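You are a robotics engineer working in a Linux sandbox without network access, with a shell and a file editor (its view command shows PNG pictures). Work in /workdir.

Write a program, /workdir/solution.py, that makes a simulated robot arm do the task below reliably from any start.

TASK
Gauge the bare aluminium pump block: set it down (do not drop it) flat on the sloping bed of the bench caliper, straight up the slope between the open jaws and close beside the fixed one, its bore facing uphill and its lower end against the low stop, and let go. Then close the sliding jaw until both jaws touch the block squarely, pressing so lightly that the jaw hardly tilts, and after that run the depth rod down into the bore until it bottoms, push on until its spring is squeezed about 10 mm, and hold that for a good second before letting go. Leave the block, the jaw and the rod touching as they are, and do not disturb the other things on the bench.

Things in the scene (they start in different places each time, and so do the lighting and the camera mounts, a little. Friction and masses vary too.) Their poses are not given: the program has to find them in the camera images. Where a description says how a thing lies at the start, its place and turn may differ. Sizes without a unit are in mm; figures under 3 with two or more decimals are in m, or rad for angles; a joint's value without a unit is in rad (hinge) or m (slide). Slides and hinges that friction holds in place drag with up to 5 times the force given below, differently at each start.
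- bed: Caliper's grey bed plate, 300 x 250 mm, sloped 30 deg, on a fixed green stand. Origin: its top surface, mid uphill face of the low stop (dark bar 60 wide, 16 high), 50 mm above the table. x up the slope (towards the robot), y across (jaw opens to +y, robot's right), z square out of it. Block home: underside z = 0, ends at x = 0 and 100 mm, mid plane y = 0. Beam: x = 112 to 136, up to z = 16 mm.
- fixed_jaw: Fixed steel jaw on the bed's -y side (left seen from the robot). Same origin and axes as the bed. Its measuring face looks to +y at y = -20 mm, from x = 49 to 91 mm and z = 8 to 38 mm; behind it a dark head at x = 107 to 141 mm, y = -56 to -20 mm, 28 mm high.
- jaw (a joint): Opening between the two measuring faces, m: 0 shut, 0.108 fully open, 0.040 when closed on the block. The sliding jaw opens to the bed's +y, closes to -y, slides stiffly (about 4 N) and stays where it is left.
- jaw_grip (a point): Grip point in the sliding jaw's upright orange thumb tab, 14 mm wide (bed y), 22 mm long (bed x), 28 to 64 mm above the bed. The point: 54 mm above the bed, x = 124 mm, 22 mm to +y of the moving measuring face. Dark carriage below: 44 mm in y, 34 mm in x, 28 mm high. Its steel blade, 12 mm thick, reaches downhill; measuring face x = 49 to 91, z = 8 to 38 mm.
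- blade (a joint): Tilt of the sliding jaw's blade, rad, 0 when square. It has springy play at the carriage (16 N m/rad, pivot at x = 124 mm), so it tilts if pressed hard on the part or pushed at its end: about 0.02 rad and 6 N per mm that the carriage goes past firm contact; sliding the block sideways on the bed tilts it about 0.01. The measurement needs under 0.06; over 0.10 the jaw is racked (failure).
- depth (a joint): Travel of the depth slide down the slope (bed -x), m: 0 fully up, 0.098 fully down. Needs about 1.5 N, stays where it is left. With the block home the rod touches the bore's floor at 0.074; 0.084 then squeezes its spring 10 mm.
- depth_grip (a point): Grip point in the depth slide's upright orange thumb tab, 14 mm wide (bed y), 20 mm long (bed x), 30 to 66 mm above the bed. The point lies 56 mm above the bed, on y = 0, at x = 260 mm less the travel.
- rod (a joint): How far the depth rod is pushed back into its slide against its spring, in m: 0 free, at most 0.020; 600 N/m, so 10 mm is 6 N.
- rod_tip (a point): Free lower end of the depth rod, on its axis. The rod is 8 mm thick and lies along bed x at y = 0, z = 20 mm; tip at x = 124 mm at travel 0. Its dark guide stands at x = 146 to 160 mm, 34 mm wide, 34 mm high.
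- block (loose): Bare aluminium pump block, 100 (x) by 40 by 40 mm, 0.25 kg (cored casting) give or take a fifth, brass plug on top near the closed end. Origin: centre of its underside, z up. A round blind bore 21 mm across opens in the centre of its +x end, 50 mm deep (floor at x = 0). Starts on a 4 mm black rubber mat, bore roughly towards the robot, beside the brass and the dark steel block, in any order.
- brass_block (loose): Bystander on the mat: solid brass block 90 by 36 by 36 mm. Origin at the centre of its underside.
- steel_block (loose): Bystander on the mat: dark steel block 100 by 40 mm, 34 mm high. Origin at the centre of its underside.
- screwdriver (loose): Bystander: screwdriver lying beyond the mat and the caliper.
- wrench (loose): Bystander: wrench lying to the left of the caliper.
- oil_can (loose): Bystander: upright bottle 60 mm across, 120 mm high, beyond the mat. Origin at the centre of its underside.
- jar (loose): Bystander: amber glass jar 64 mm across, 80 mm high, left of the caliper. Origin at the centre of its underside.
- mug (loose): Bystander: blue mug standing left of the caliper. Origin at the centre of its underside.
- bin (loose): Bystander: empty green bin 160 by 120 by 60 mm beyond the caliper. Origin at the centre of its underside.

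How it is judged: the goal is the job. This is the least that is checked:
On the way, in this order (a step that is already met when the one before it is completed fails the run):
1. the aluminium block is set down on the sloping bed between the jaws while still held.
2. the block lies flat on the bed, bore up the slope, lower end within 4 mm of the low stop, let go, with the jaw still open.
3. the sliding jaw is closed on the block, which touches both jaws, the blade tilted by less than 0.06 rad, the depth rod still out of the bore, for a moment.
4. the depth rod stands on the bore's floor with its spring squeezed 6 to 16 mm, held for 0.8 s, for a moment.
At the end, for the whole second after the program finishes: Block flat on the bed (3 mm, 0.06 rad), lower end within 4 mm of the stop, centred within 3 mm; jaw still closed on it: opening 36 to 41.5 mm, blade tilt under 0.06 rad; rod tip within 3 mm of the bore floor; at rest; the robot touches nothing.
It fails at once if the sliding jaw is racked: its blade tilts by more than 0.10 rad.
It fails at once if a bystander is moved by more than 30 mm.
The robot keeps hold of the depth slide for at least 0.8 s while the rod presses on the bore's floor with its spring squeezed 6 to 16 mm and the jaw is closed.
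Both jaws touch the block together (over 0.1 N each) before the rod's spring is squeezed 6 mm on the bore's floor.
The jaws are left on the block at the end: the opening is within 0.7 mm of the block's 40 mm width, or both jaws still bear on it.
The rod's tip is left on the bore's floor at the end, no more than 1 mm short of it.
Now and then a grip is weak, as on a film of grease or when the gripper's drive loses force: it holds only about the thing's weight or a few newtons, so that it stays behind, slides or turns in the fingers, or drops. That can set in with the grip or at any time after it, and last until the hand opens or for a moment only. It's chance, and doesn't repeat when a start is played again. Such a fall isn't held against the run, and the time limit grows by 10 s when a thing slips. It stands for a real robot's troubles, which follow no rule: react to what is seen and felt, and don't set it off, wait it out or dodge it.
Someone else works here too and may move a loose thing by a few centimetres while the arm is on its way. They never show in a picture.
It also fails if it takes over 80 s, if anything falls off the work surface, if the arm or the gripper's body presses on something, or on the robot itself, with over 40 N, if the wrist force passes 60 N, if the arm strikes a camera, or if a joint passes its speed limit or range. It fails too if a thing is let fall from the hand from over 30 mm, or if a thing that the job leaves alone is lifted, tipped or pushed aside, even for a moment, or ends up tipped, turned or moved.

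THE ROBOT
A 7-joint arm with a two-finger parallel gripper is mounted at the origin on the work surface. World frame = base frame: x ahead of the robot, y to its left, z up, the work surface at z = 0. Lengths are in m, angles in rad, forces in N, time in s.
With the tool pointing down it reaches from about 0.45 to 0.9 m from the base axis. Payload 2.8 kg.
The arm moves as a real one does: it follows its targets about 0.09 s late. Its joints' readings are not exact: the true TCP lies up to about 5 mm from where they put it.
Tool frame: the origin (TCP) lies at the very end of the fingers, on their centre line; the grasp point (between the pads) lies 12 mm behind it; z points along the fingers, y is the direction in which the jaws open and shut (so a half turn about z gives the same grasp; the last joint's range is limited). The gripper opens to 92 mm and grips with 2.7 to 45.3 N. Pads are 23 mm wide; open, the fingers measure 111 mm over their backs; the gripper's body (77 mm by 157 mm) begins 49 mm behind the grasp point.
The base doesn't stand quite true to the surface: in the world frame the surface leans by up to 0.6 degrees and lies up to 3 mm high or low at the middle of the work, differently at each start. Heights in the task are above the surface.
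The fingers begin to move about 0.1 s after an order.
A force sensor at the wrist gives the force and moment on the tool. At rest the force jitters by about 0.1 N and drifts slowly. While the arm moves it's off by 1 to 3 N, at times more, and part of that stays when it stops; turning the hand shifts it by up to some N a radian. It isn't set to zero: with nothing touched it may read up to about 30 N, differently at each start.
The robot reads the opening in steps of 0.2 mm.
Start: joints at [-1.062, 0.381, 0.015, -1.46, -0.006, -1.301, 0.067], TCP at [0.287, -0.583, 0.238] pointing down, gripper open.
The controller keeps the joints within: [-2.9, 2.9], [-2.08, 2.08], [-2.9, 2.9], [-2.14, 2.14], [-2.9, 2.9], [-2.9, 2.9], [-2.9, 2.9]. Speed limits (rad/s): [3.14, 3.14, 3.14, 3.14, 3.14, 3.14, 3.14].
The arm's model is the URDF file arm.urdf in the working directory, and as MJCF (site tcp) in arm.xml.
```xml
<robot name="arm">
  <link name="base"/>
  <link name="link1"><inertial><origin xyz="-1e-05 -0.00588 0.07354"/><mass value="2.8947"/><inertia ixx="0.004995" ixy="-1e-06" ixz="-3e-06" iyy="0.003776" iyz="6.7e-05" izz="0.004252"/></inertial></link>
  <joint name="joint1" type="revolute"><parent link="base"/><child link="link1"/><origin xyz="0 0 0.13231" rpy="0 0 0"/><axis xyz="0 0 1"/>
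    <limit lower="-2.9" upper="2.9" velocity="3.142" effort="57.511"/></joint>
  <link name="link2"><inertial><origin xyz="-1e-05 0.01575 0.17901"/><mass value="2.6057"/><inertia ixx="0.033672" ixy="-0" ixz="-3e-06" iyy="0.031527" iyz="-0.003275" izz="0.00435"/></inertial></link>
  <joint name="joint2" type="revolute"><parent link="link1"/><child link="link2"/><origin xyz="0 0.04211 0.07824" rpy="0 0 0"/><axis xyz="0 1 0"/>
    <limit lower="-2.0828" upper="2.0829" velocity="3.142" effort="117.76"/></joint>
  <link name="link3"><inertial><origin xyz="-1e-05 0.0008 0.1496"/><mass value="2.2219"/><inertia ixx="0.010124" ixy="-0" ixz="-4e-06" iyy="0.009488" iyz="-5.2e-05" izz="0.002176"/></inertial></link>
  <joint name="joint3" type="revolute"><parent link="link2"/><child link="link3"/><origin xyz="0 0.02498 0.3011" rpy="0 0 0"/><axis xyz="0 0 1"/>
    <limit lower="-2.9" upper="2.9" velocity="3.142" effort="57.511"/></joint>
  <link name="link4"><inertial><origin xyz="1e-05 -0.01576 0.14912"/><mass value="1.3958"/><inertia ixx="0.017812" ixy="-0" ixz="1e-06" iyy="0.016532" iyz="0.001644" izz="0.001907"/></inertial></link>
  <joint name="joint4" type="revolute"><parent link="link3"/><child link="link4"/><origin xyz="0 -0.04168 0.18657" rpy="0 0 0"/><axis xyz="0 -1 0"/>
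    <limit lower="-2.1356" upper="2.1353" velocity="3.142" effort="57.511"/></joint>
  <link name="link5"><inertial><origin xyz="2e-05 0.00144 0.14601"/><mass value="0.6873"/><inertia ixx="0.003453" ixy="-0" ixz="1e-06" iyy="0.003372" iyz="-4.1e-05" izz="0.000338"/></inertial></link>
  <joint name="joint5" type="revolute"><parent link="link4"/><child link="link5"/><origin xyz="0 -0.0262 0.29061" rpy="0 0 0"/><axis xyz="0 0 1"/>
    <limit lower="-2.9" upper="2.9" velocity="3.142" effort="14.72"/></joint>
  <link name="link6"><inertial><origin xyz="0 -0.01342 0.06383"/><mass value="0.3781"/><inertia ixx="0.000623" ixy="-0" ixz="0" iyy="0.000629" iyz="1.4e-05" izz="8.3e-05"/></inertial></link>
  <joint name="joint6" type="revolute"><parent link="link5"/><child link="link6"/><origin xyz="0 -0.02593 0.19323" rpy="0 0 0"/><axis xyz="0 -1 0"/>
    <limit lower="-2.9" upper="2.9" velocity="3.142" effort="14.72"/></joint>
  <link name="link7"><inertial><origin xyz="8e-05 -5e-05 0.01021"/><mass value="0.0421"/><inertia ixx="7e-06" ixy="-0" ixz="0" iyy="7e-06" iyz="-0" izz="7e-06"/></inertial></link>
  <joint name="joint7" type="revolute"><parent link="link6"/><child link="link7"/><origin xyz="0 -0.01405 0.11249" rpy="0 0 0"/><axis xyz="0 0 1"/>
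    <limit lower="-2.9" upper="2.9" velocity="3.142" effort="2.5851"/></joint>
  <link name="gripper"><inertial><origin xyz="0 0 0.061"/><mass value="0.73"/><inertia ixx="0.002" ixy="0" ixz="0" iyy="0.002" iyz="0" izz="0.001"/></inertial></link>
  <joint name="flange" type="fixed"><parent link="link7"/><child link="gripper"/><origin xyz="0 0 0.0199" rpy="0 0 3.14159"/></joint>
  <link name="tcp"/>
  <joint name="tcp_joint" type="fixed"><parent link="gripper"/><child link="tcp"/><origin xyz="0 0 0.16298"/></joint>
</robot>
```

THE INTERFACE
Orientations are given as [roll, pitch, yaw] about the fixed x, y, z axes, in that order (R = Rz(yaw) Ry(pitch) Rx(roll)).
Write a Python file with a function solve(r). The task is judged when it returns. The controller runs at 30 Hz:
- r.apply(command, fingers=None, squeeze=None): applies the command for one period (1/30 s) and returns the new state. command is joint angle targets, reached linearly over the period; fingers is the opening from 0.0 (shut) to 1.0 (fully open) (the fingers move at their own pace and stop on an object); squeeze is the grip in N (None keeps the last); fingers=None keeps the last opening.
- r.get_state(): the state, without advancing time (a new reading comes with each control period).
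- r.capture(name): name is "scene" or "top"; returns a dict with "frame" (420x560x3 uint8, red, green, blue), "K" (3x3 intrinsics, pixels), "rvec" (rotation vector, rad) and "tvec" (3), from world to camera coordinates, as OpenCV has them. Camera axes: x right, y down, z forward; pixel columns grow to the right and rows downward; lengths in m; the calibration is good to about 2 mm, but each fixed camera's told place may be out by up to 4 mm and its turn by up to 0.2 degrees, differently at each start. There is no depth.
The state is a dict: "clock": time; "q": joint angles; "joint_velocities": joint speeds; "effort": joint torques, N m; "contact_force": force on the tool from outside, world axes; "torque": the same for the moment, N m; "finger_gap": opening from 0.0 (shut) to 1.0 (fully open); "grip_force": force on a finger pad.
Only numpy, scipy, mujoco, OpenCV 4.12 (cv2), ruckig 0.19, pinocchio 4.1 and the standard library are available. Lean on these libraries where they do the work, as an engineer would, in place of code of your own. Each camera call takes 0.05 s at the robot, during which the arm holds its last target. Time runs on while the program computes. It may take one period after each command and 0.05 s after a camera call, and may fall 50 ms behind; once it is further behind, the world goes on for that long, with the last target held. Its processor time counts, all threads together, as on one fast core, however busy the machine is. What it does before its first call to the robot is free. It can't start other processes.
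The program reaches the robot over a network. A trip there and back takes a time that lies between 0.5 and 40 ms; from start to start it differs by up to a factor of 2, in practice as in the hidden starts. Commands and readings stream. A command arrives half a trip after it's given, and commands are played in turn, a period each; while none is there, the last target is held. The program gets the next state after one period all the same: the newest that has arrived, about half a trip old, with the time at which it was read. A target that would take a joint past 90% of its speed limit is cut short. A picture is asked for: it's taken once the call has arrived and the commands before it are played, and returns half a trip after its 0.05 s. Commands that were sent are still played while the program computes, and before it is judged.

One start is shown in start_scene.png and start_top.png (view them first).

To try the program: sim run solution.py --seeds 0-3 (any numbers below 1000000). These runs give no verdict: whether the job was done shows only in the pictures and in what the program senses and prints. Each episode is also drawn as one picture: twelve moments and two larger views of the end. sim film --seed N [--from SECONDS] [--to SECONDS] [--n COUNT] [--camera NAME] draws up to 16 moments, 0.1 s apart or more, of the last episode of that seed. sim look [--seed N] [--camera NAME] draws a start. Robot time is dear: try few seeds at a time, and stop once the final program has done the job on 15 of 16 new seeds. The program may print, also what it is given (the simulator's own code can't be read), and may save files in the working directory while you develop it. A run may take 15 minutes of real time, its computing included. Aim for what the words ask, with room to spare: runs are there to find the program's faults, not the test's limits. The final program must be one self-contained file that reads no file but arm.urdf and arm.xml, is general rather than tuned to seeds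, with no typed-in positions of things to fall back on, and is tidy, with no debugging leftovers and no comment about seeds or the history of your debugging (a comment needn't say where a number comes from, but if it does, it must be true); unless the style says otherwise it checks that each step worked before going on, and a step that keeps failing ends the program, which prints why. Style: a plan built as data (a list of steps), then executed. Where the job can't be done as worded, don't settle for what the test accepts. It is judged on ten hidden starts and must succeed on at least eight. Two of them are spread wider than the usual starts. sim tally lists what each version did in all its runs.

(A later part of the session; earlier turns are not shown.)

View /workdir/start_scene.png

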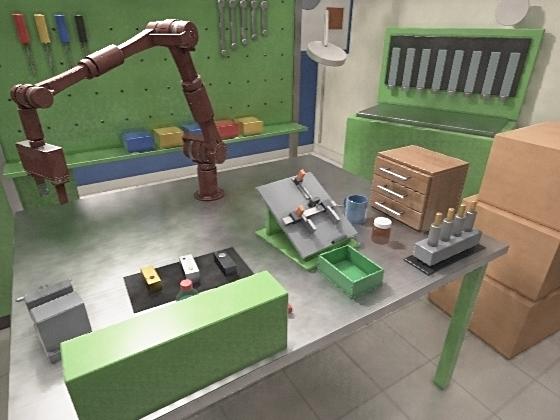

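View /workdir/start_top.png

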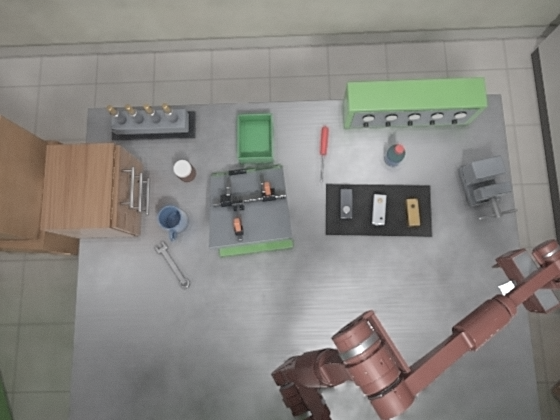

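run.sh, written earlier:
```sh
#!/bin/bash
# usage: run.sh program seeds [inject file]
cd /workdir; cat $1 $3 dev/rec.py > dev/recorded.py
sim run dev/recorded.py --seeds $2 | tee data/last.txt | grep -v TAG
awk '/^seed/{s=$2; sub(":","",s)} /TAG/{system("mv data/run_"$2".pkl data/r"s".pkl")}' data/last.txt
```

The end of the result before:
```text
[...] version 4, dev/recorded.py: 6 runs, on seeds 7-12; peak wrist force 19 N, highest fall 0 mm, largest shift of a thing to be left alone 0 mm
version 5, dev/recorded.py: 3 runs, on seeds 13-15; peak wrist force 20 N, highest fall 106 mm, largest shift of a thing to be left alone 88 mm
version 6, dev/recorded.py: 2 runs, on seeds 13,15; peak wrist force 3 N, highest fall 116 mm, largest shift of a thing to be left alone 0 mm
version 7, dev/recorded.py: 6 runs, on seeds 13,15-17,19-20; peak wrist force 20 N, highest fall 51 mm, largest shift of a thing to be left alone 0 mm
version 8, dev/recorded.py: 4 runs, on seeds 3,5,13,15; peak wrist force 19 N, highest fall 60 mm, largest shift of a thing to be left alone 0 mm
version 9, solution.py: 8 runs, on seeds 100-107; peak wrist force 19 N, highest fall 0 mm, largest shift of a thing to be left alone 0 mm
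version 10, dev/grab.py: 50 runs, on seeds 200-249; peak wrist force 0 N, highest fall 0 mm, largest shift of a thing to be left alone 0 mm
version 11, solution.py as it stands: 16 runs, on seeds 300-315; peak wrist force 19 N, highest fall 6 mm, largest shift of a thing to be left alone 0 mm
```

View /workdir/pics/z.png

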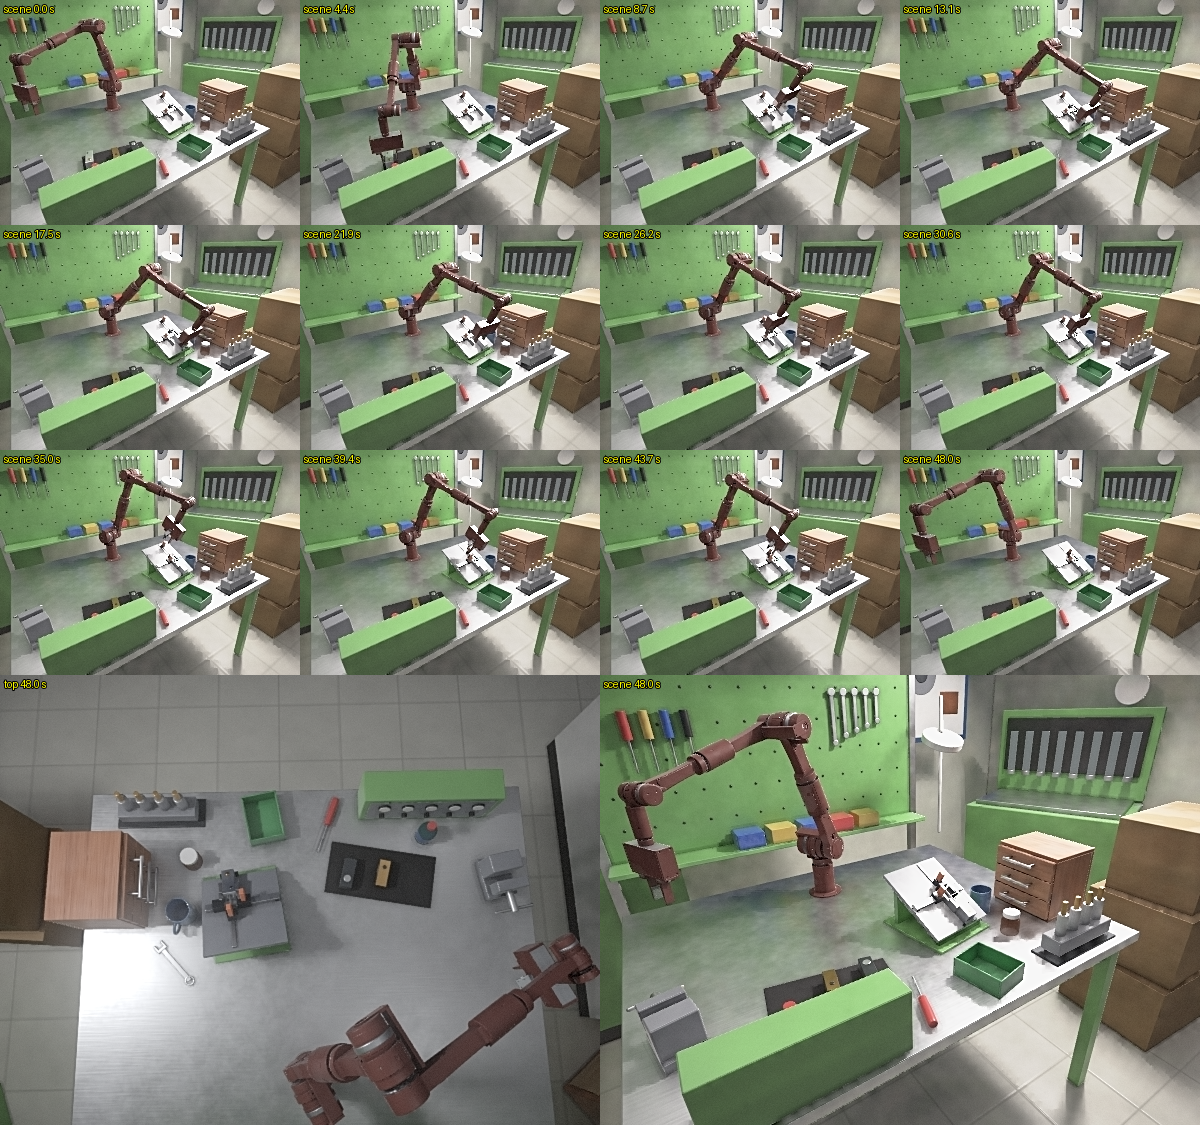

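```bash
cd /workdir; cp pics/film_*_308.png pics/a.png; cp pics/film_*_310.png pics/b.png; f=$(sim film --seed 310 --from 8 --to 16 --n 16 | grep -o '/workdir[^ ]*png'); cp $f pics/c.png
```

View /workdir/pics/a.png

View /workdir/pics/b.png

View /workdir/pics/c.png

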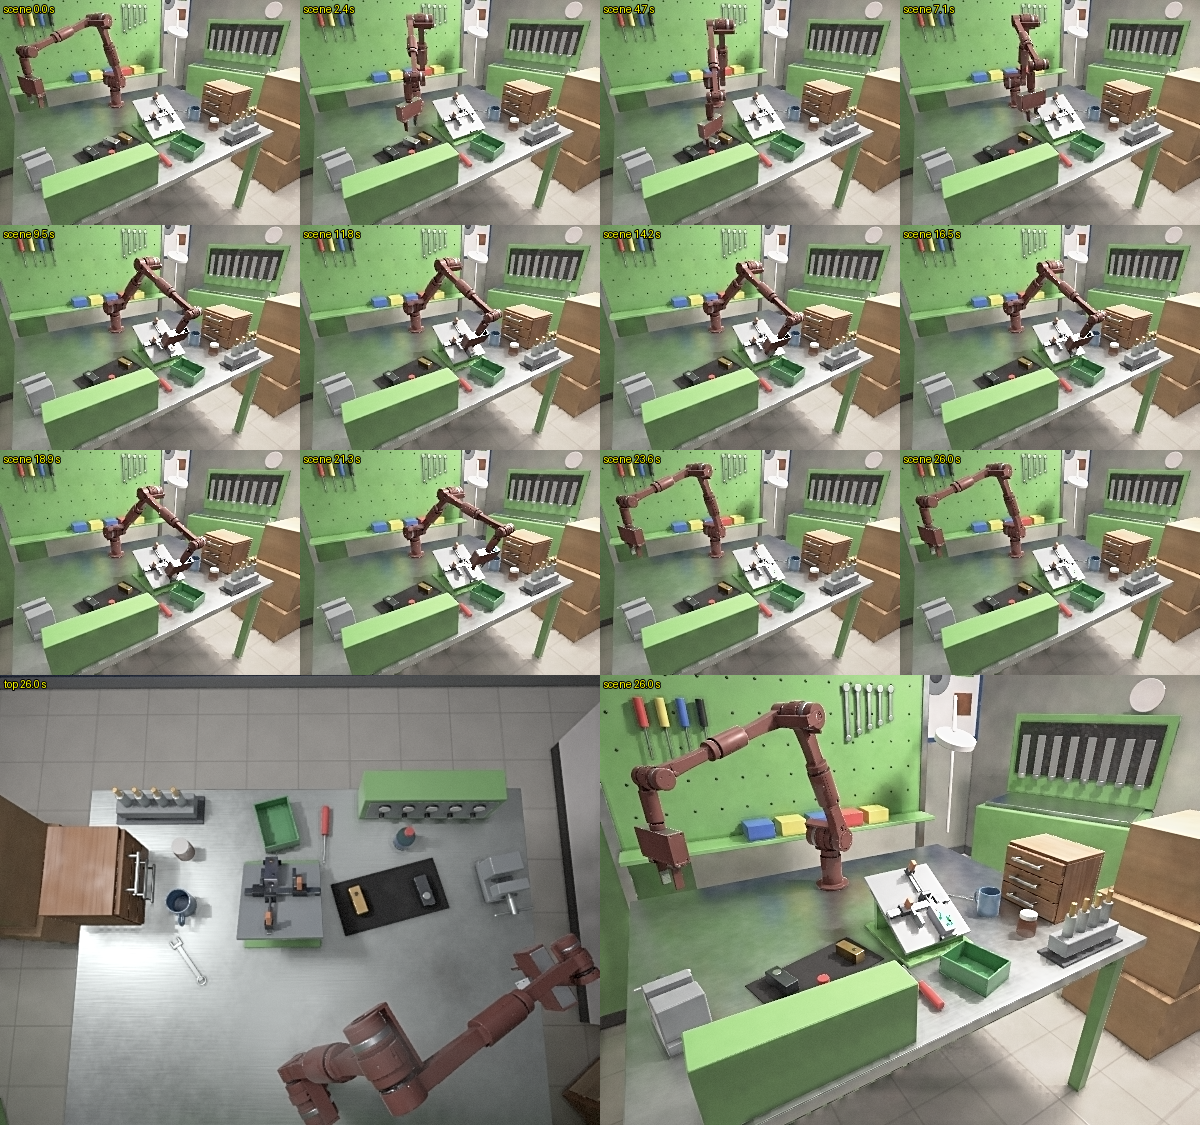

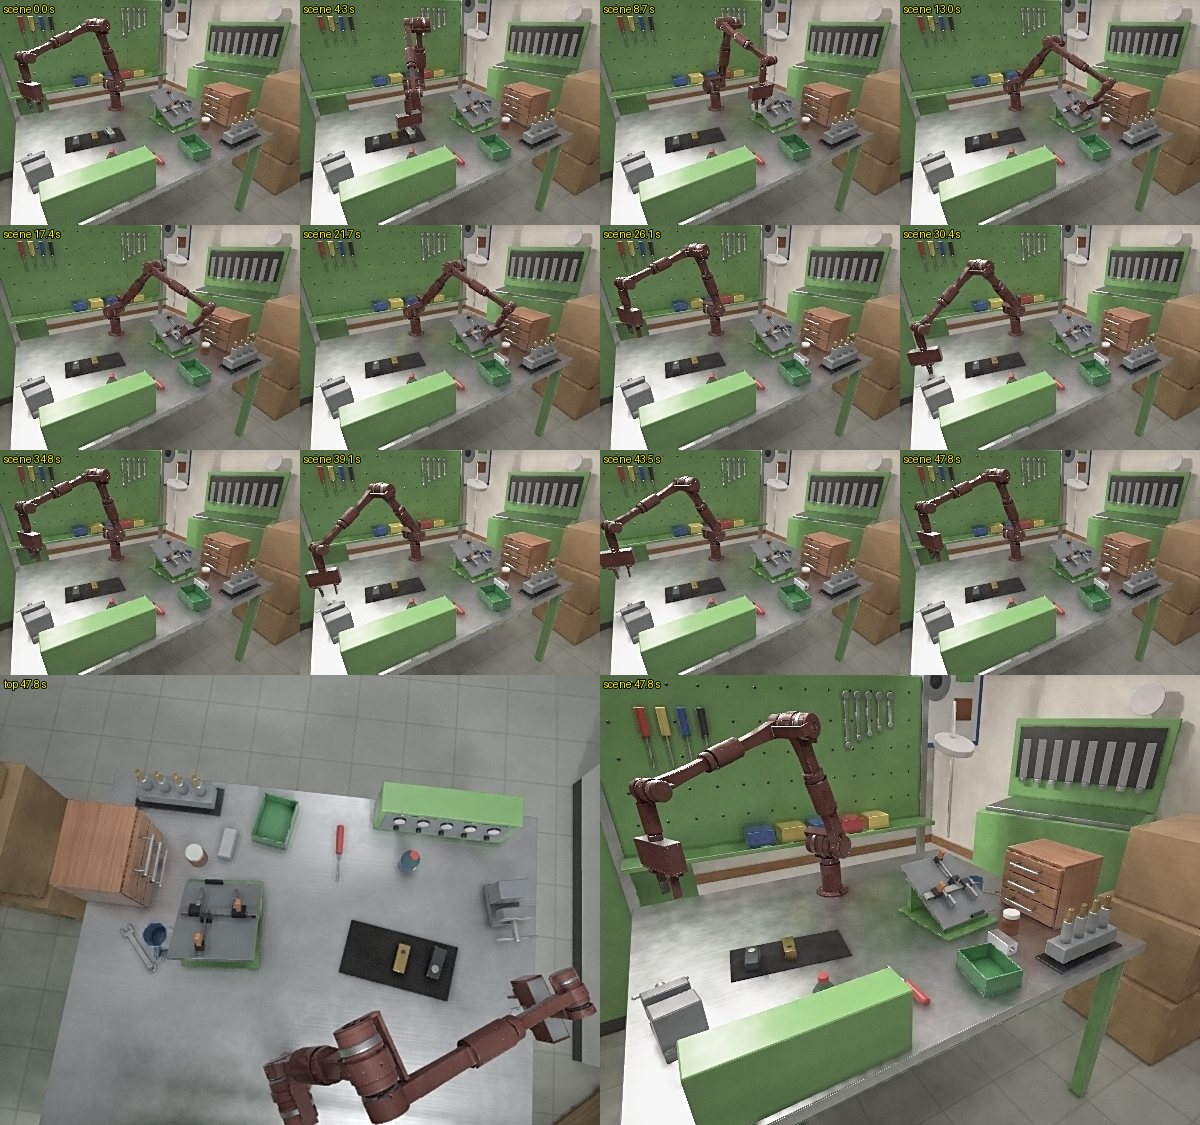

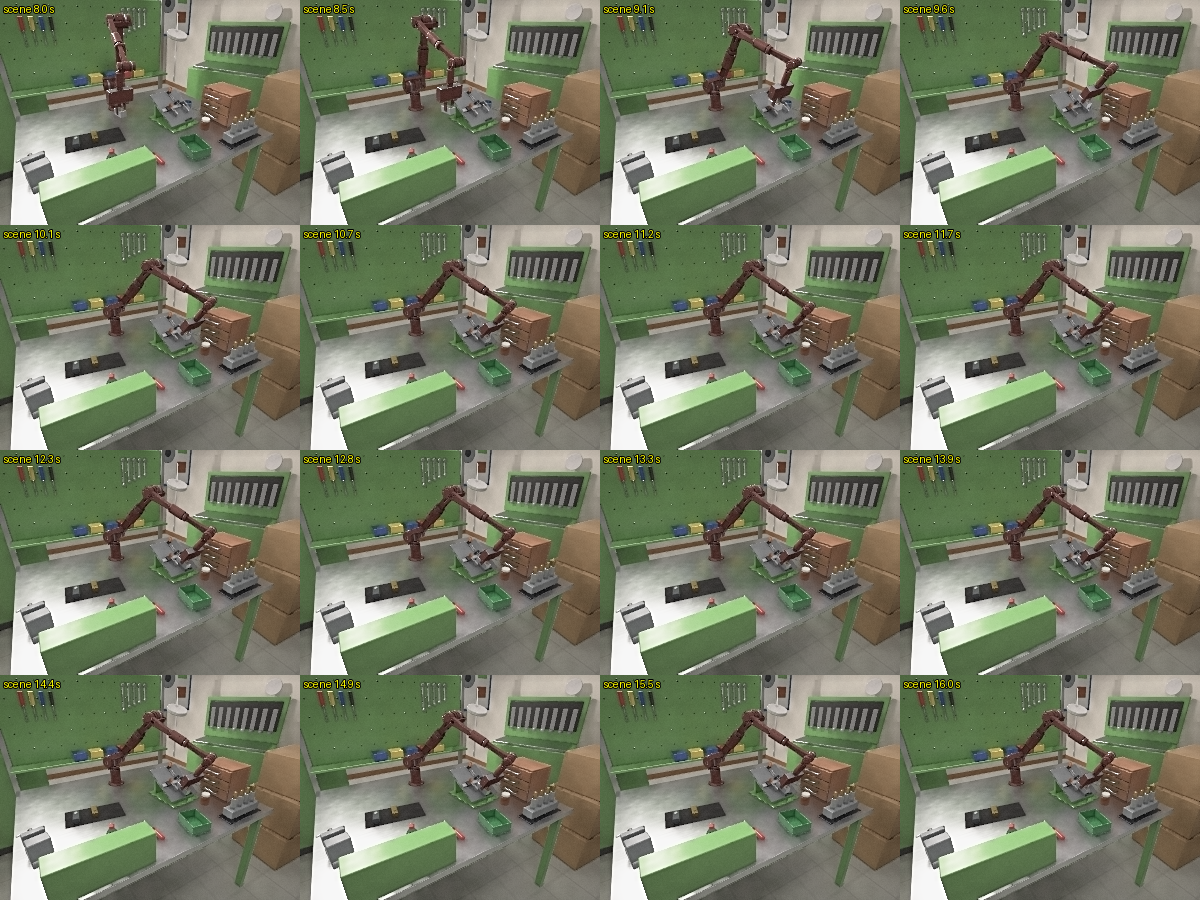

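```bash
cd /workdir; cat > dev/inj2.py <<'E'

_lb=lower_block
def lower_block(job,spot,start):
    o=_lb(job,spot,start); print('down',spot/MM,o[0]/MM,o[1]/MM,'lean',np.degrees(np.arcsin(job.grip[0,2])),job.opening,job.travel,job.bed[:3,3],np.arctan2(job.bed[1,0],job.bed[0,0])); job.look('top','scene'); return o
TRIES=2
E
dev/run.sh solution.py 308,310 dev/inj2.py; python dev/caps.py 310; python dev/plot.py 310 3.25 4 21
```

View /workdir/pics/c310.png

View /workdir/pics/p310.png

```text
seed 308: ran (24.34 s, 1.25 s of it while the program computed)
  peaks (forces smoothed over 0.04 s; joint_speed as a share of its limit): {'wrist_N': 8.06, 'joint_speed': 0.43}
  printed:
     10.6 down [58. 20.] 2.9943241779209724 [ 42.1206 -16.2013] lean 8.592990582998206e-31 0.08704042573666013 0.004132708339989798 [0.6588 0.1104 0.0483] -3.126129920753701
     22.2 check_block: the block is not seen lying against the stop beside the fixed jaw
     22.6 seat_block: a pose is beyond a joint's range
     23.0 seat_block: a pose is beyond a joint's range
     23.0 Stopping: seat_block failed 2 times.
seed 310: ran (50.39 s, 0.95 s of it while the program computed)
  peaks (forces smoothed over 0.04 s; joint_speed as a share of its limit): {'wrist_N': 13.15, 'joint_speed': 0.46}
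  printed:
     12.4 down [58. 20.] -3.811080730255074 [68.7822  1.769 ] lean 6.000000000000001 0.09424352346973121 0.0032362625766910974 [0.568  0.3196 0.0496] -3.0605769738703517
     33.4 Jaw closed to 39.1 mm, pressing with 5.5 N.
     44.1 Floor felt at 72.7 mm, spring held squeezed 10.0 mm.
     49.1 Done. The cameras show opening 38.9 mm, depth travel 82.5 mm, block -0.1 mm from the stop, 1.7 mm off centre.
seed 308 drawn, picture: /workdir/pics/film_126_308.png
seed 310 drawn, picture: /workdir/pics/film_126_310.png
2 run
```

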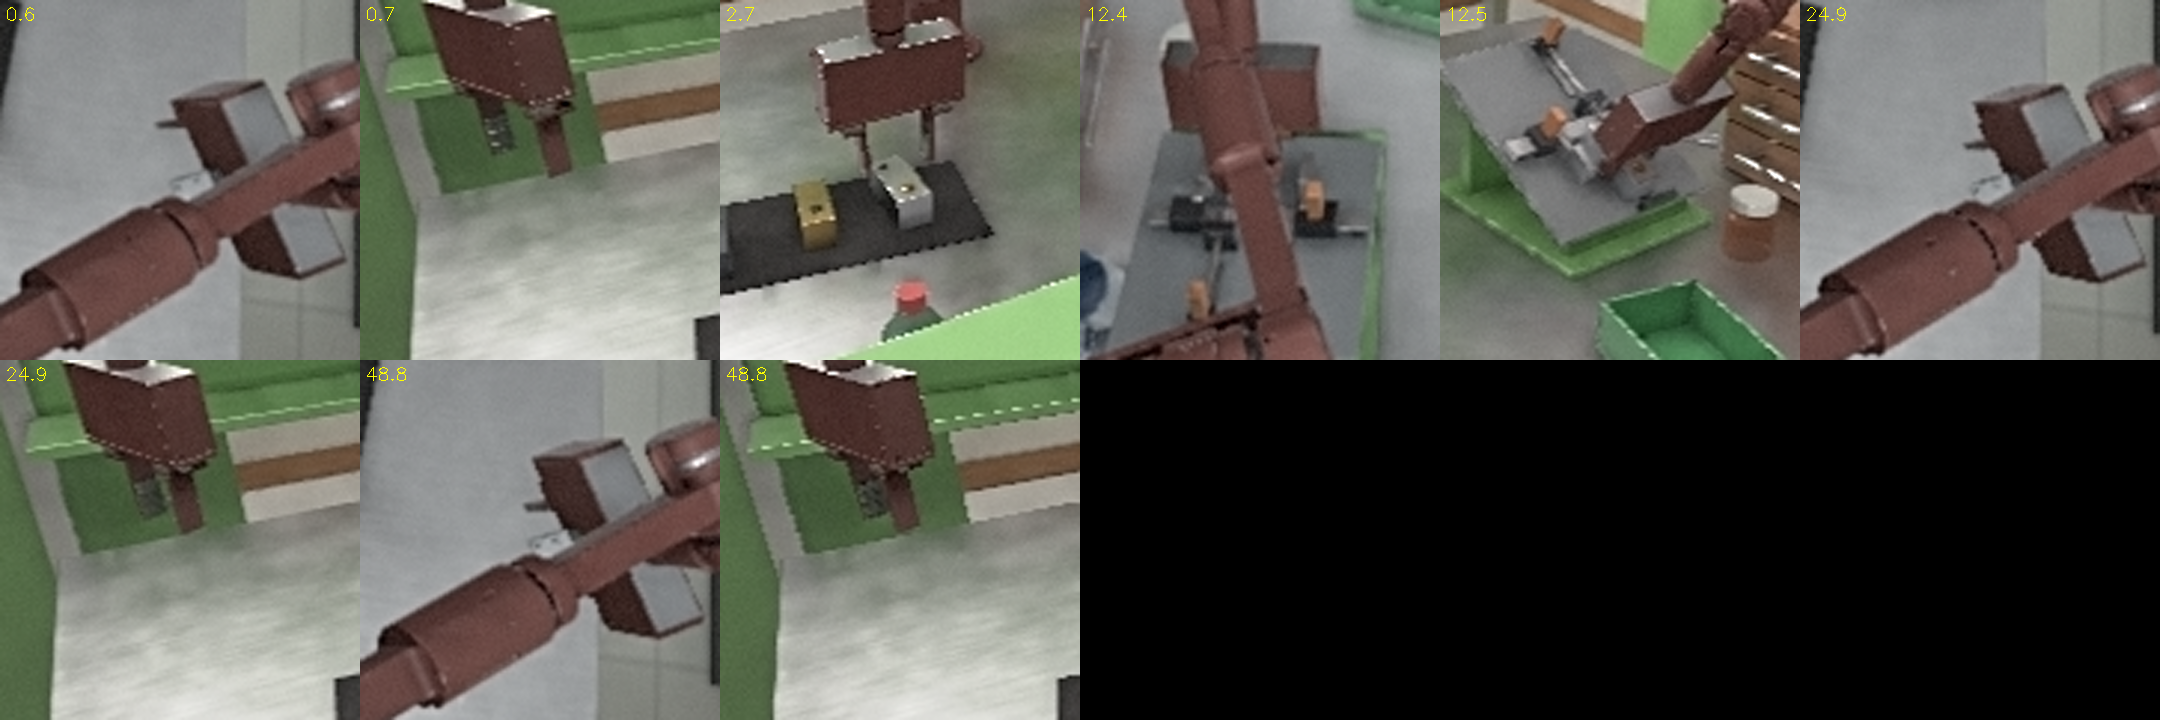

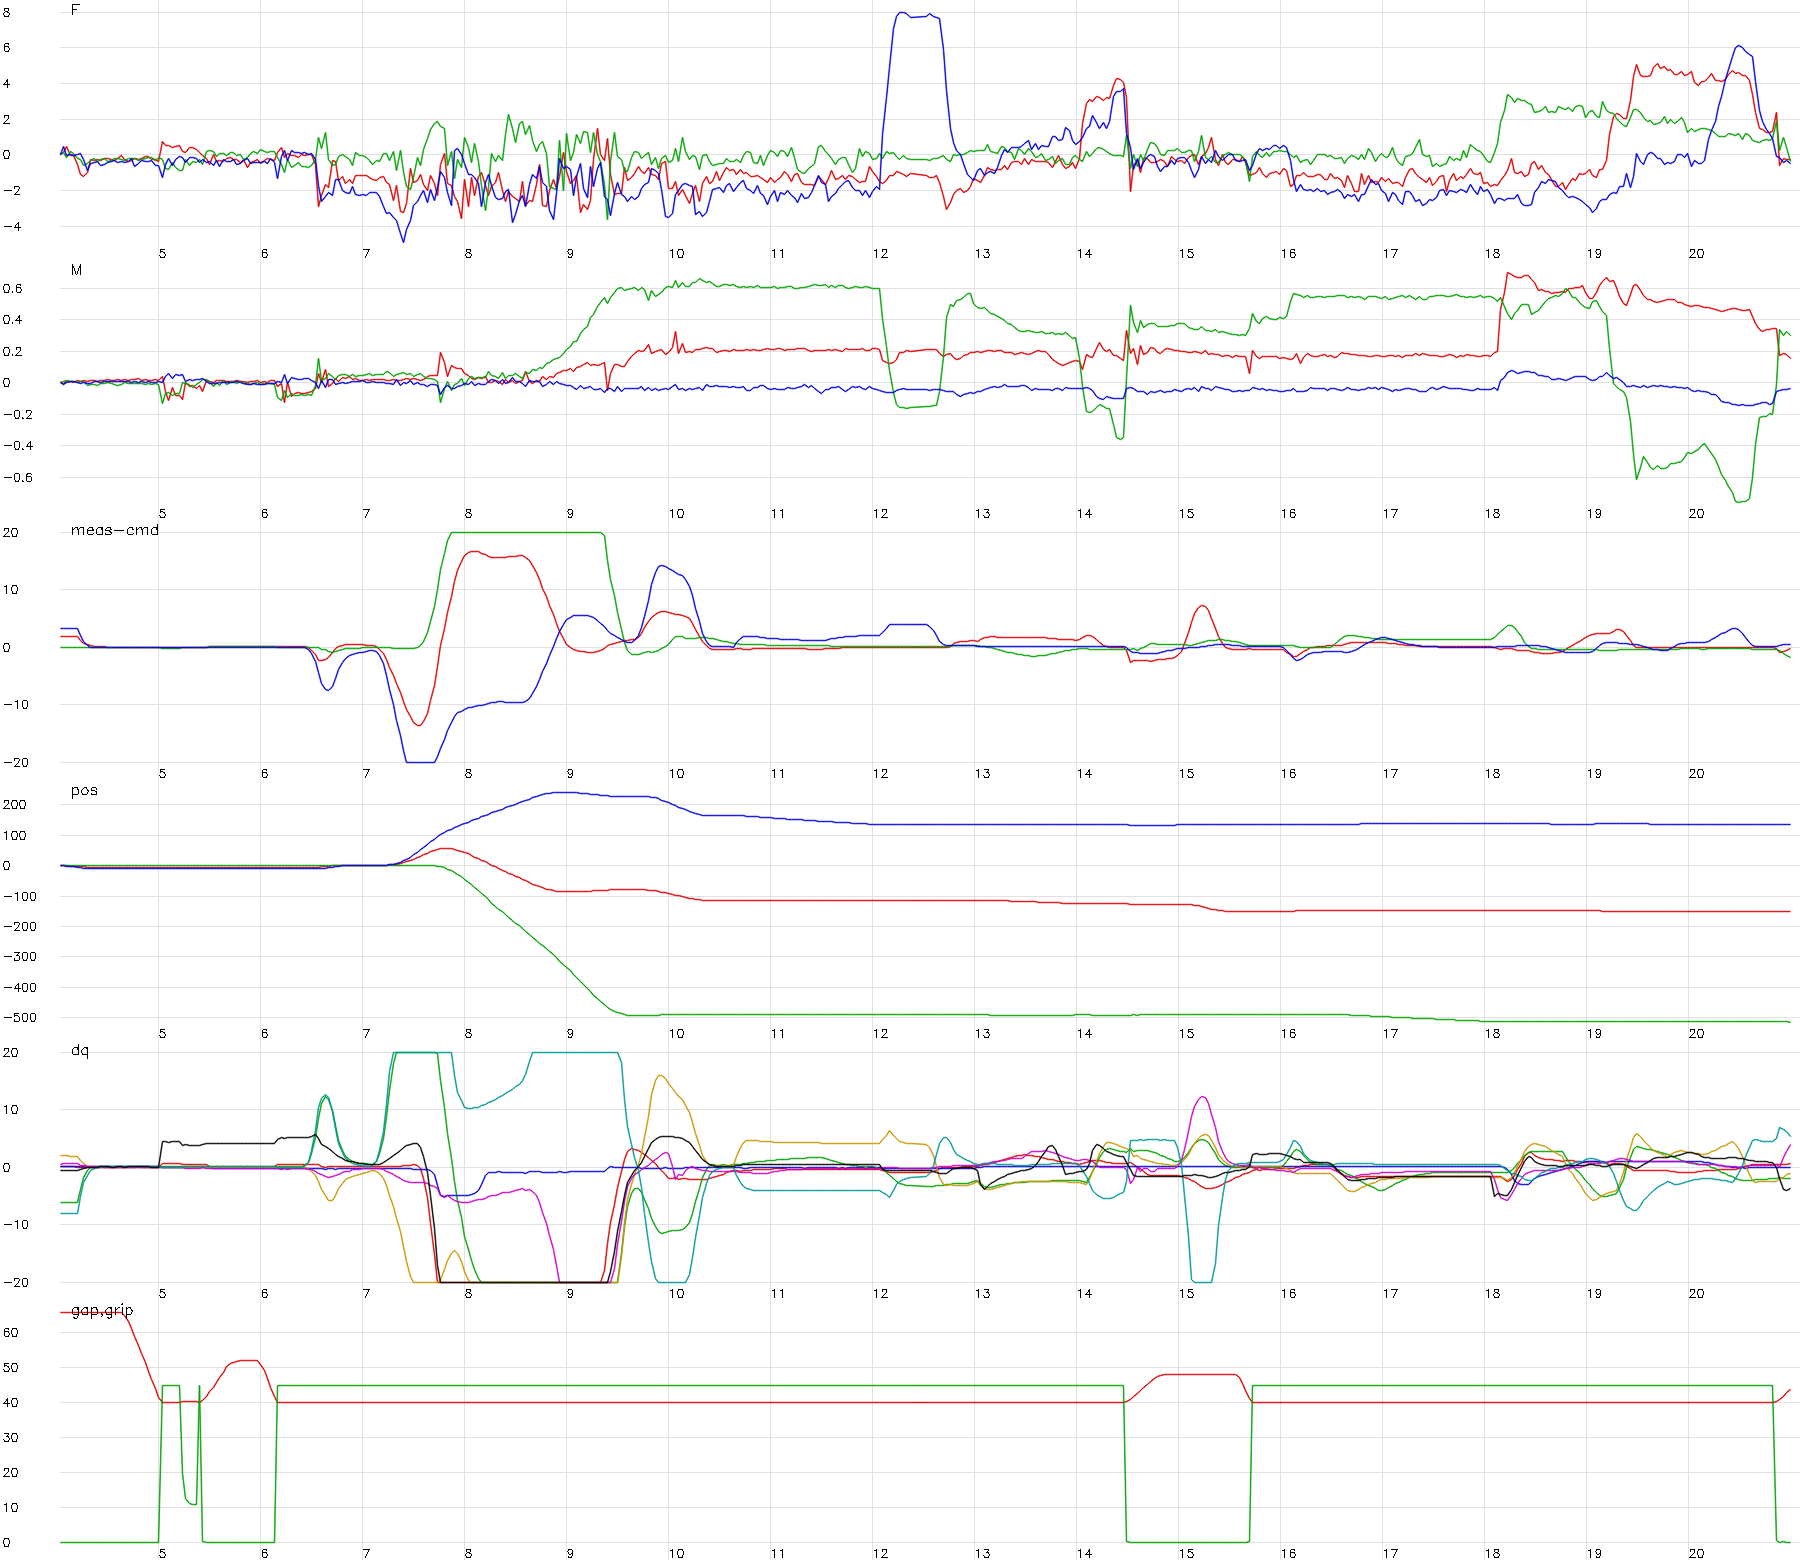

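```bash
cd /workdir; f=$(sim film --seed 310 --from 8 --to 16 --n 16 | grep -o '/workdir[^ ]*png'); python - $f <<'E'
import cv2,sys,numpy as np
rows=[]
A,B=cv2.imread('pics/c.png'),cv2.imread(sys.argv[1])
def crop(im,k,c): return cv2.resize(cv2.getRectSubPix(im,(56,56),(k%4*300+c[0],k//4*225+c[1])),None,fx=7,fy=7,interpolation=cv2.INTER_CUBIC)
C=[(120,105),(151,103),(179,100),(186,100),(185,110)]
rows=[np.hstack([crop(im,k,c) for k,c in enumerate(C)]) for im in(A,B)]+[np.hstack([crop(im,k,(185,112)) for k in(5,7,9,12,15)]) for im in (A,B)]
cv2.imwrite('pics/z.png',np.vstack(rows))
E
```

View /workdir/pics/z.png

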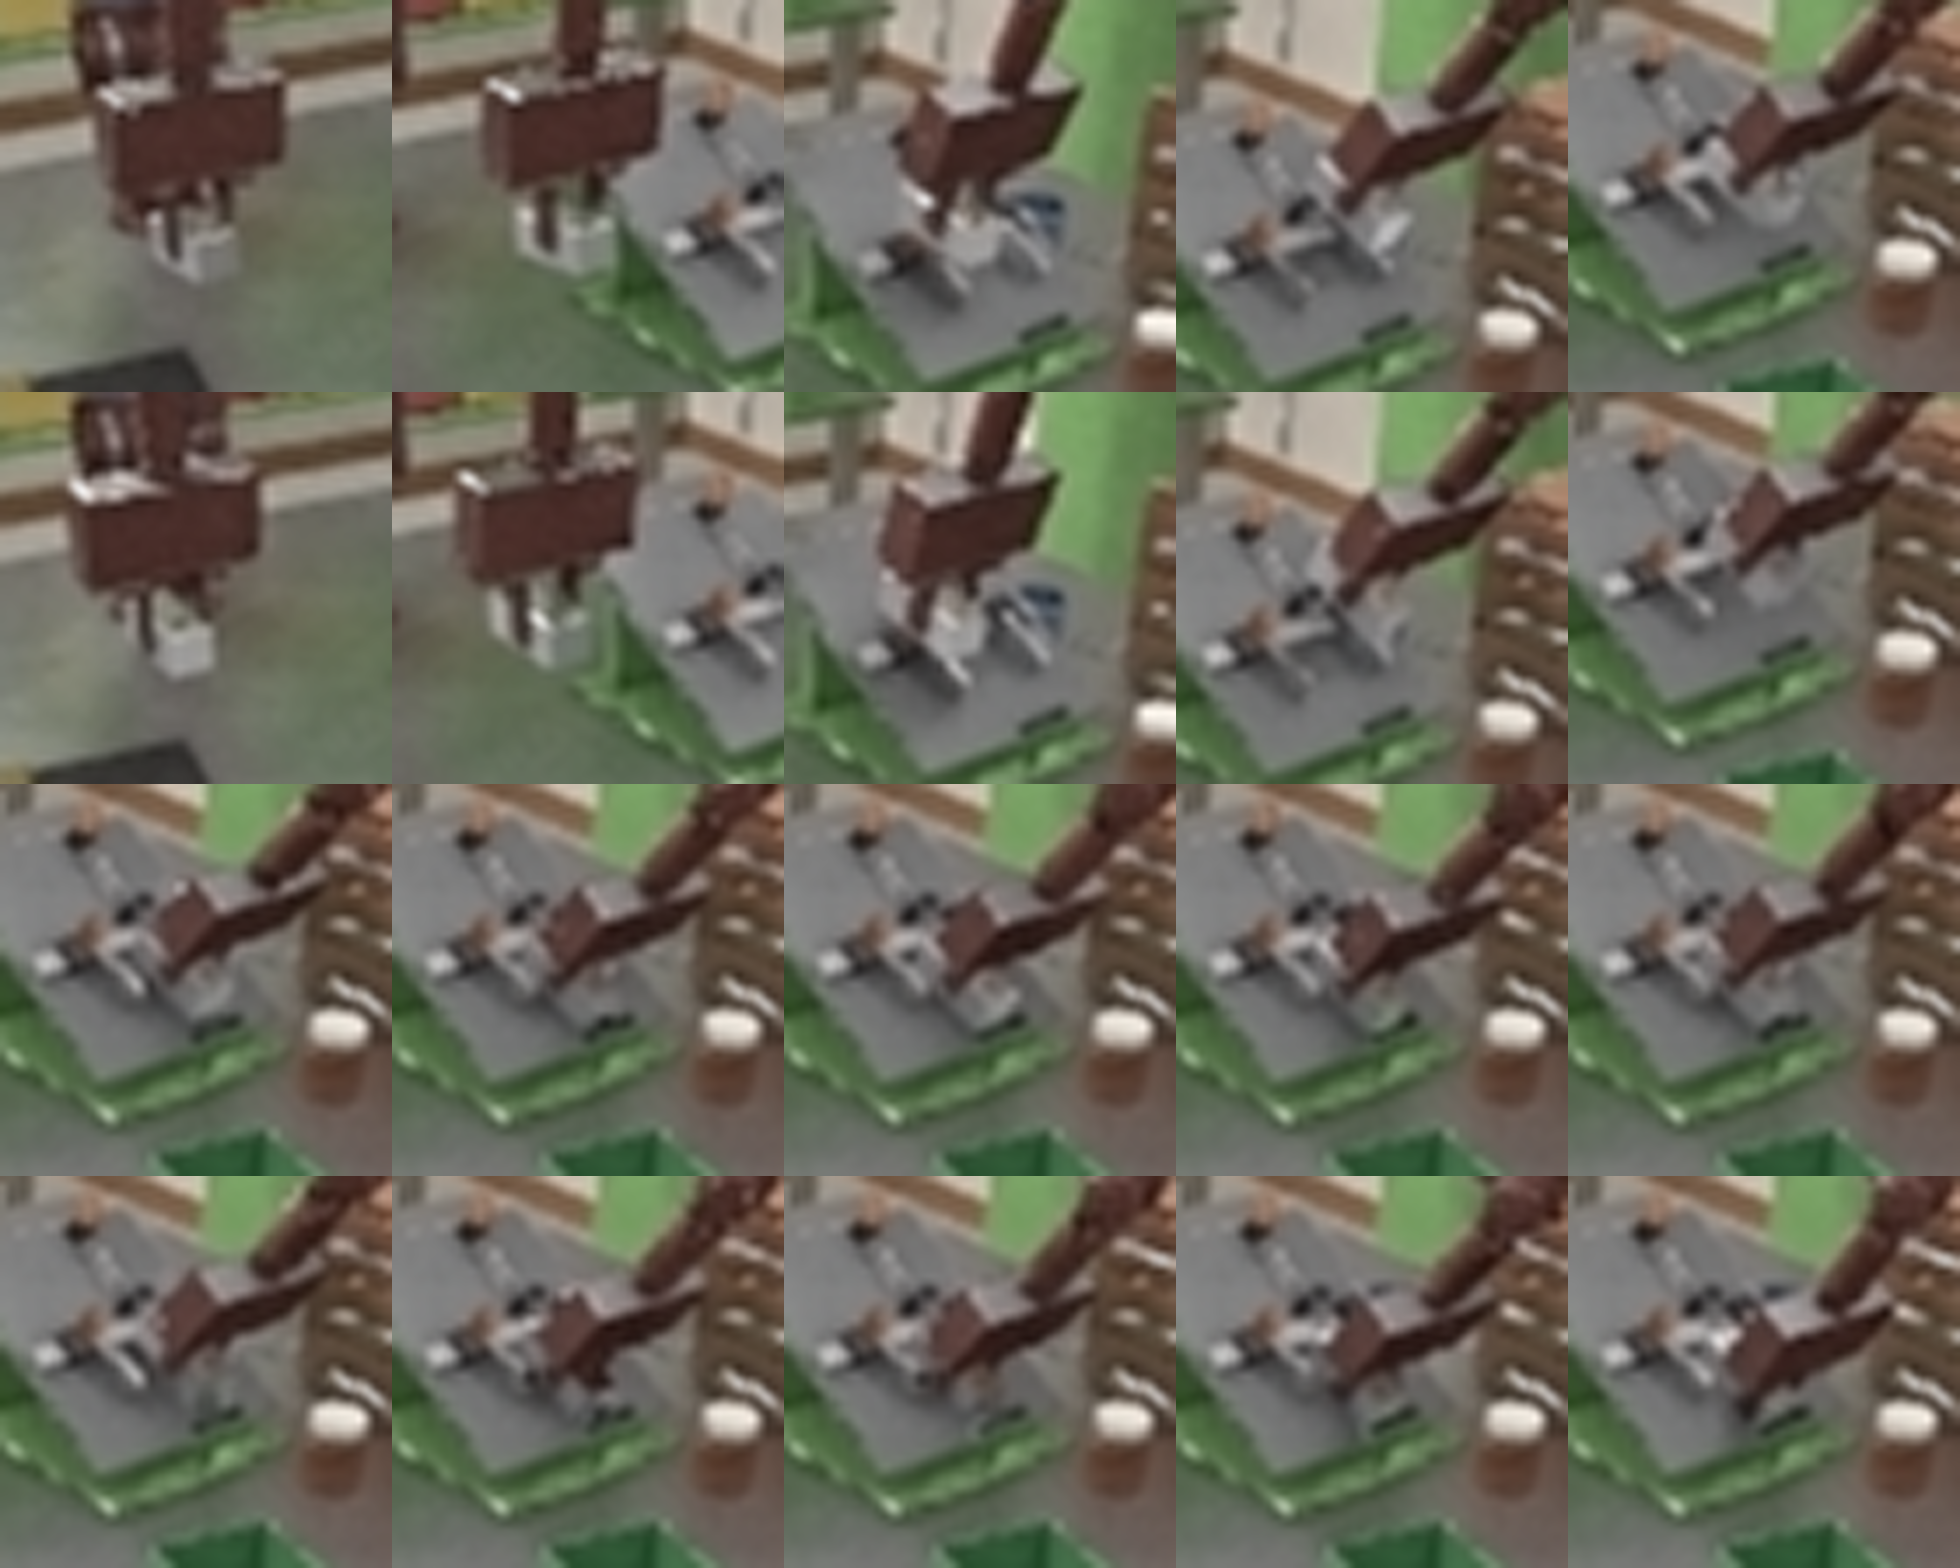

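```bash
cd /workdir; PYTHONPATH=dev python - <<'E'
from ed import *
between("def lower_block(job","\n\ndef seat_block",'''def set_down(job):
    """Set the block down flat between the jaws, uphill of the stop, and ease it to the stop."""
    arm = job.arm
    uphill, across, up = job.bed[:3, :3].T
    arm.wait(0.25)
    free_force, free_moment = arm.force(), arm.mean("torque", 3)

    def block():
        return arm.pose @ np.linalg.inv(job.grip)

    def height():
        return place_in(job.bed, block())[2]

    def lower():
        arm.creep(-up, 0.022, height() + 8 * MM, lambda: (arm.force() - free_force) @ up > 5)
        arm.wait(0.2)

    def bears_on_lower_end():
        sensor = transform(arm.pose, (0, 0, -PAD_DEPTH - WRIST_LEVER))
        force = arm.force() - free_force
        moment = arm.mean("torque", 3) - free_moment + np.cross(sensor - block()[:3, 3], force)
        return moment @ across > 20 * MM * (force @ up)

    def flatten():
        """Hold lightly and press, so that a block that has turned in the fingers turns back."""
        arm.squeeze = LIGHT_GRIP
        arm.wait(0.25)
        lower()
        arm.squeeze = GRIP
        arm.relax(-up)

    (x, y), z = job.landing(), 26 * MM
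    for _ in range(TRIES):
        arm.move(job.bed @ pose(x, y, z) @ job.grip, speed=0.15)
        lower()
        if height() < 8 * MM or not bears_on_lower_end():
            break
        x, z = x + 5 * MM, height() + 5 * MM        # it has landed on the stop
        arm.relax(-up, clearance=5 * MM)
    flatten()
    arm.touch(-uphill, 0.012, x - BLOCK_LENGTH / 2 + 10 * MM, 3.5, arm.side_force)
    arm.relax(-uphill)
    flatten()
    x, y, z = place_in(job.bed, block())
    arm.release(BLOCK_WIDTH + 8 * MM, speed=0.03)
    job.block = job.bed @ pose(np.clip(x, 46 * MM, 54 * MM), y, np.clip(z, -4 * MM, 5 * MM))
    job.block_on_bed = True
''')
rep("GRIP = 45.0                 # N\n","GRIP = 45.0                 # N\nLIGHT_GRIP = 5.0            # N: holds the block but lets it turn between the pads\n")
rep("        self.fingers = FULL_GAP\n","        self.fingers, self.squeeze = FULL_GAP, GRIP\n")
rep("self.fingers / FULL_GAP, GRIP)","self.fingers / FULL_GAP, self.squeeze)")
rep('''        self.held = None
        self.ease_fingers(min''','''        self.held, self.squeeze = None, GRIP
        self.ease_fingers(min''')
save()
E
cat > dev/fp.py <<'E'
from chk import *
from multiprocessing import Pool
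import itertools
np.set_printoptions(precision=2,suppress=True,linewidth=200); cv2.setNumThreads(1); MM=1e-3
def one(s):
    j,log,caps,marks=get(s); i=max(k for k,c in enumerate(caps) if c[0]=='top')
    V=[S.View(c,j.shifts[n]) for n,_,c in caps[i:i+2]]; V0=[S.View(c,j.shifts[n]) for n,_,c in caps[:2]]; out=[]
    rec=[]; bl=S.block_likeness
    def spy(v,p,pl): r=bl(v,p,pl); rec.append(r.max()); return r
    S.block_likeness=spy
    def tr(name,V,plane,sp,reach,cv=1):
        rec.clear(); p=S.locate_block(V,plane,[sp],reach,cv); r=np.array(rec); h=len(r)//2
        if name=='bed' or (r[:h].max()+r[h:].max())/2>1.1: out.append('%s %s %s %s %s'%(s,name,np.array(sp),r,p))
    for sp in S.block_shaped_spots(V[0],V[0].image.min(2)): tr('mat',V,S.pose(z=.004),sp,(.006,.004,.1))
    for sp in S.block_shaped_spots(V[0],S.newcomers(j.first_view,V[0])): tr('new',V,S.pose(),sp,(.02,.02,.3))
    tr('bed',V,j.bed,(.055,.024,0),(.008,.028,.5),2); tr('empty',V0,j.bed,(.055,.024,0),(.008,.028,.5),2)
    S.block_likeness=bl
    return '\n'.join(out)
with Pool(4) as P: print('\n'.join(P.map(one,(3,5,6,7,8,9,10,11,12,13,14,15,16,17,19,20,308,310))))
E
OMP_NUM_THREADS=1 python dev/fp.py
```

```text
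3 bed [0.06 0.02 0.  ] [3.52 2.98 2.94 2.94] [ 0.05 -0.   -0.03]
5 mat [ 0.48 -0.29  2.93] [ 2.45  0.52 -0.06  0.47] None
5 bed [0.06 0.02 0.  ] [3.38 5.16 3.37 4.93] [ 0.05  0.   -0.  ]
6 bed [0.06 0.02 0.  ] [3.57 4.25 2.81 4.16] [ 0.05 -0.   -0.01]
6 empty [0.06 0.02 0.  ] [ 1.26  0.63  1.09 -0.83] None
7 new [0.55 0.27 2.83] [ 5.38  1.26  2.27 -0.24] [0.56 0.27 2.94]
7 bed [0.06 0.02 0.  ] [8.08 5.34 7.74 5.13] [ 0.05  0.   -0.02]
8 bed [0.06 0.02 0.  ] [4.07 9.49 3.43 8.44] [ 0.05 -0.   -0.03]
9 bed [0.06 0.02 0.  ] [2.39 8.84 2.12 8.72] [0.05 0.   0.01]
10 new [0.65 0.19 0.94] [1.41 0.71 1.34 0.35] None
10 bed [0.06 0.02 0.  ] [2.96 3.57 2.71 3.47] [ 0.05  0.   -0.01]
11 mat [ 0.46 -0.37  2.51] [ 2.08  2.19  0.1  -0.11] None
11 bed [0.06 0.02 0.  ] [3.82 5.06 3.67 5.04] [ 0.05 -0.    0.01]
12 new [0.55 0.28 1.99] [ 1.71  1.11  0.93 -0.25] None
12 new [0.35 0.33 1.36] [ 0.37  1.58 -0.01  1.12] None
12 bed [0.06 0.02 0.  ] [3.67 6.75 3.64 6.34] [ 0.05 -0.   -0.03]
13 bed [0.06 0.02 0.  ] [2.8  0.87 2.14 0.69] [0.05 0.   0.  ]
14 bed [0.06 0.02 0.  ] [3.81 3.8  2.32 0.04] [0.06 0.05 3.31]
15 new [0.57 0.13 1.26] [ 2.4   0.87  0.94 -0.69] None
15 bed [0.06 0.02 0.  ] [ 4.35 11.83  2.4  10.89] [0.05 0.   0.01]
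16 mat [ 0.6  -0.21  0.73] [2.46 1.9  0.01 0.08] None
16 bed [0.06 0.02 0.  ] [2.7  4.24 2.5  3.13] [0.05 0.   0.01]
16 empty [0.06 0.02 0.  ] [ 1.44  0.31  0.91 -0.15] None
17 mat [ 0.46 -0.15  3.04] [ 2.02  1.42  0.93 -5.87] None
17 new [0.52 0.14 2.09] [ 1.65  0.47  0.97 -1.16] None
17 new [0.69 0.12 1.15] [ 2.17  1.02  1.89 -0.39] [0.67 0.14 1.23]
17 bed [0.06 0.02 0.  ] [2.95 9.58 2.78 9.39] [ 0.05 -0.   -0.01]
19 mat [ 0.45 -0.09  0.42] [ 2.3   1.07 -0.33  0.57] None
19 new [0.65 0.21 1.68] [ 1.39  1.22  1.24 -2.33] None
19 bed [0.06 0.02 0.  ] [3.86 8.91 3.73 8.47] [ 0.05  0.   -0.01]
20 mat [ 0.5  -0.23  0.31] [ 1.65  1.45  0.8  -3.94] None
20 bed [0.06 0.02 0.  ] [3.88 4.27 3.64 4.21] [ 0.05 -0.   -0.03]
308 new [0.62 0.08 2.83] [ 1.43  0.97  1.12 -1.1 ] None
308 new [0.65 0.12 3.04] [2.21 1.57 0.7  0.72] None
308 bed [0.06 0.02 0.  ] [ 2.22  4.78 -1.24  1.57] [0.05 0.   3.15]
310 mat [ 0.4  -0.3   2.93] [ 1.99  0.4   0.28 -0.8 ] None
310 bed [0.06 0.02 0.  ] [4.06 3.66 3.78 3.58] [ 0.05 -0.   -0.04]
```

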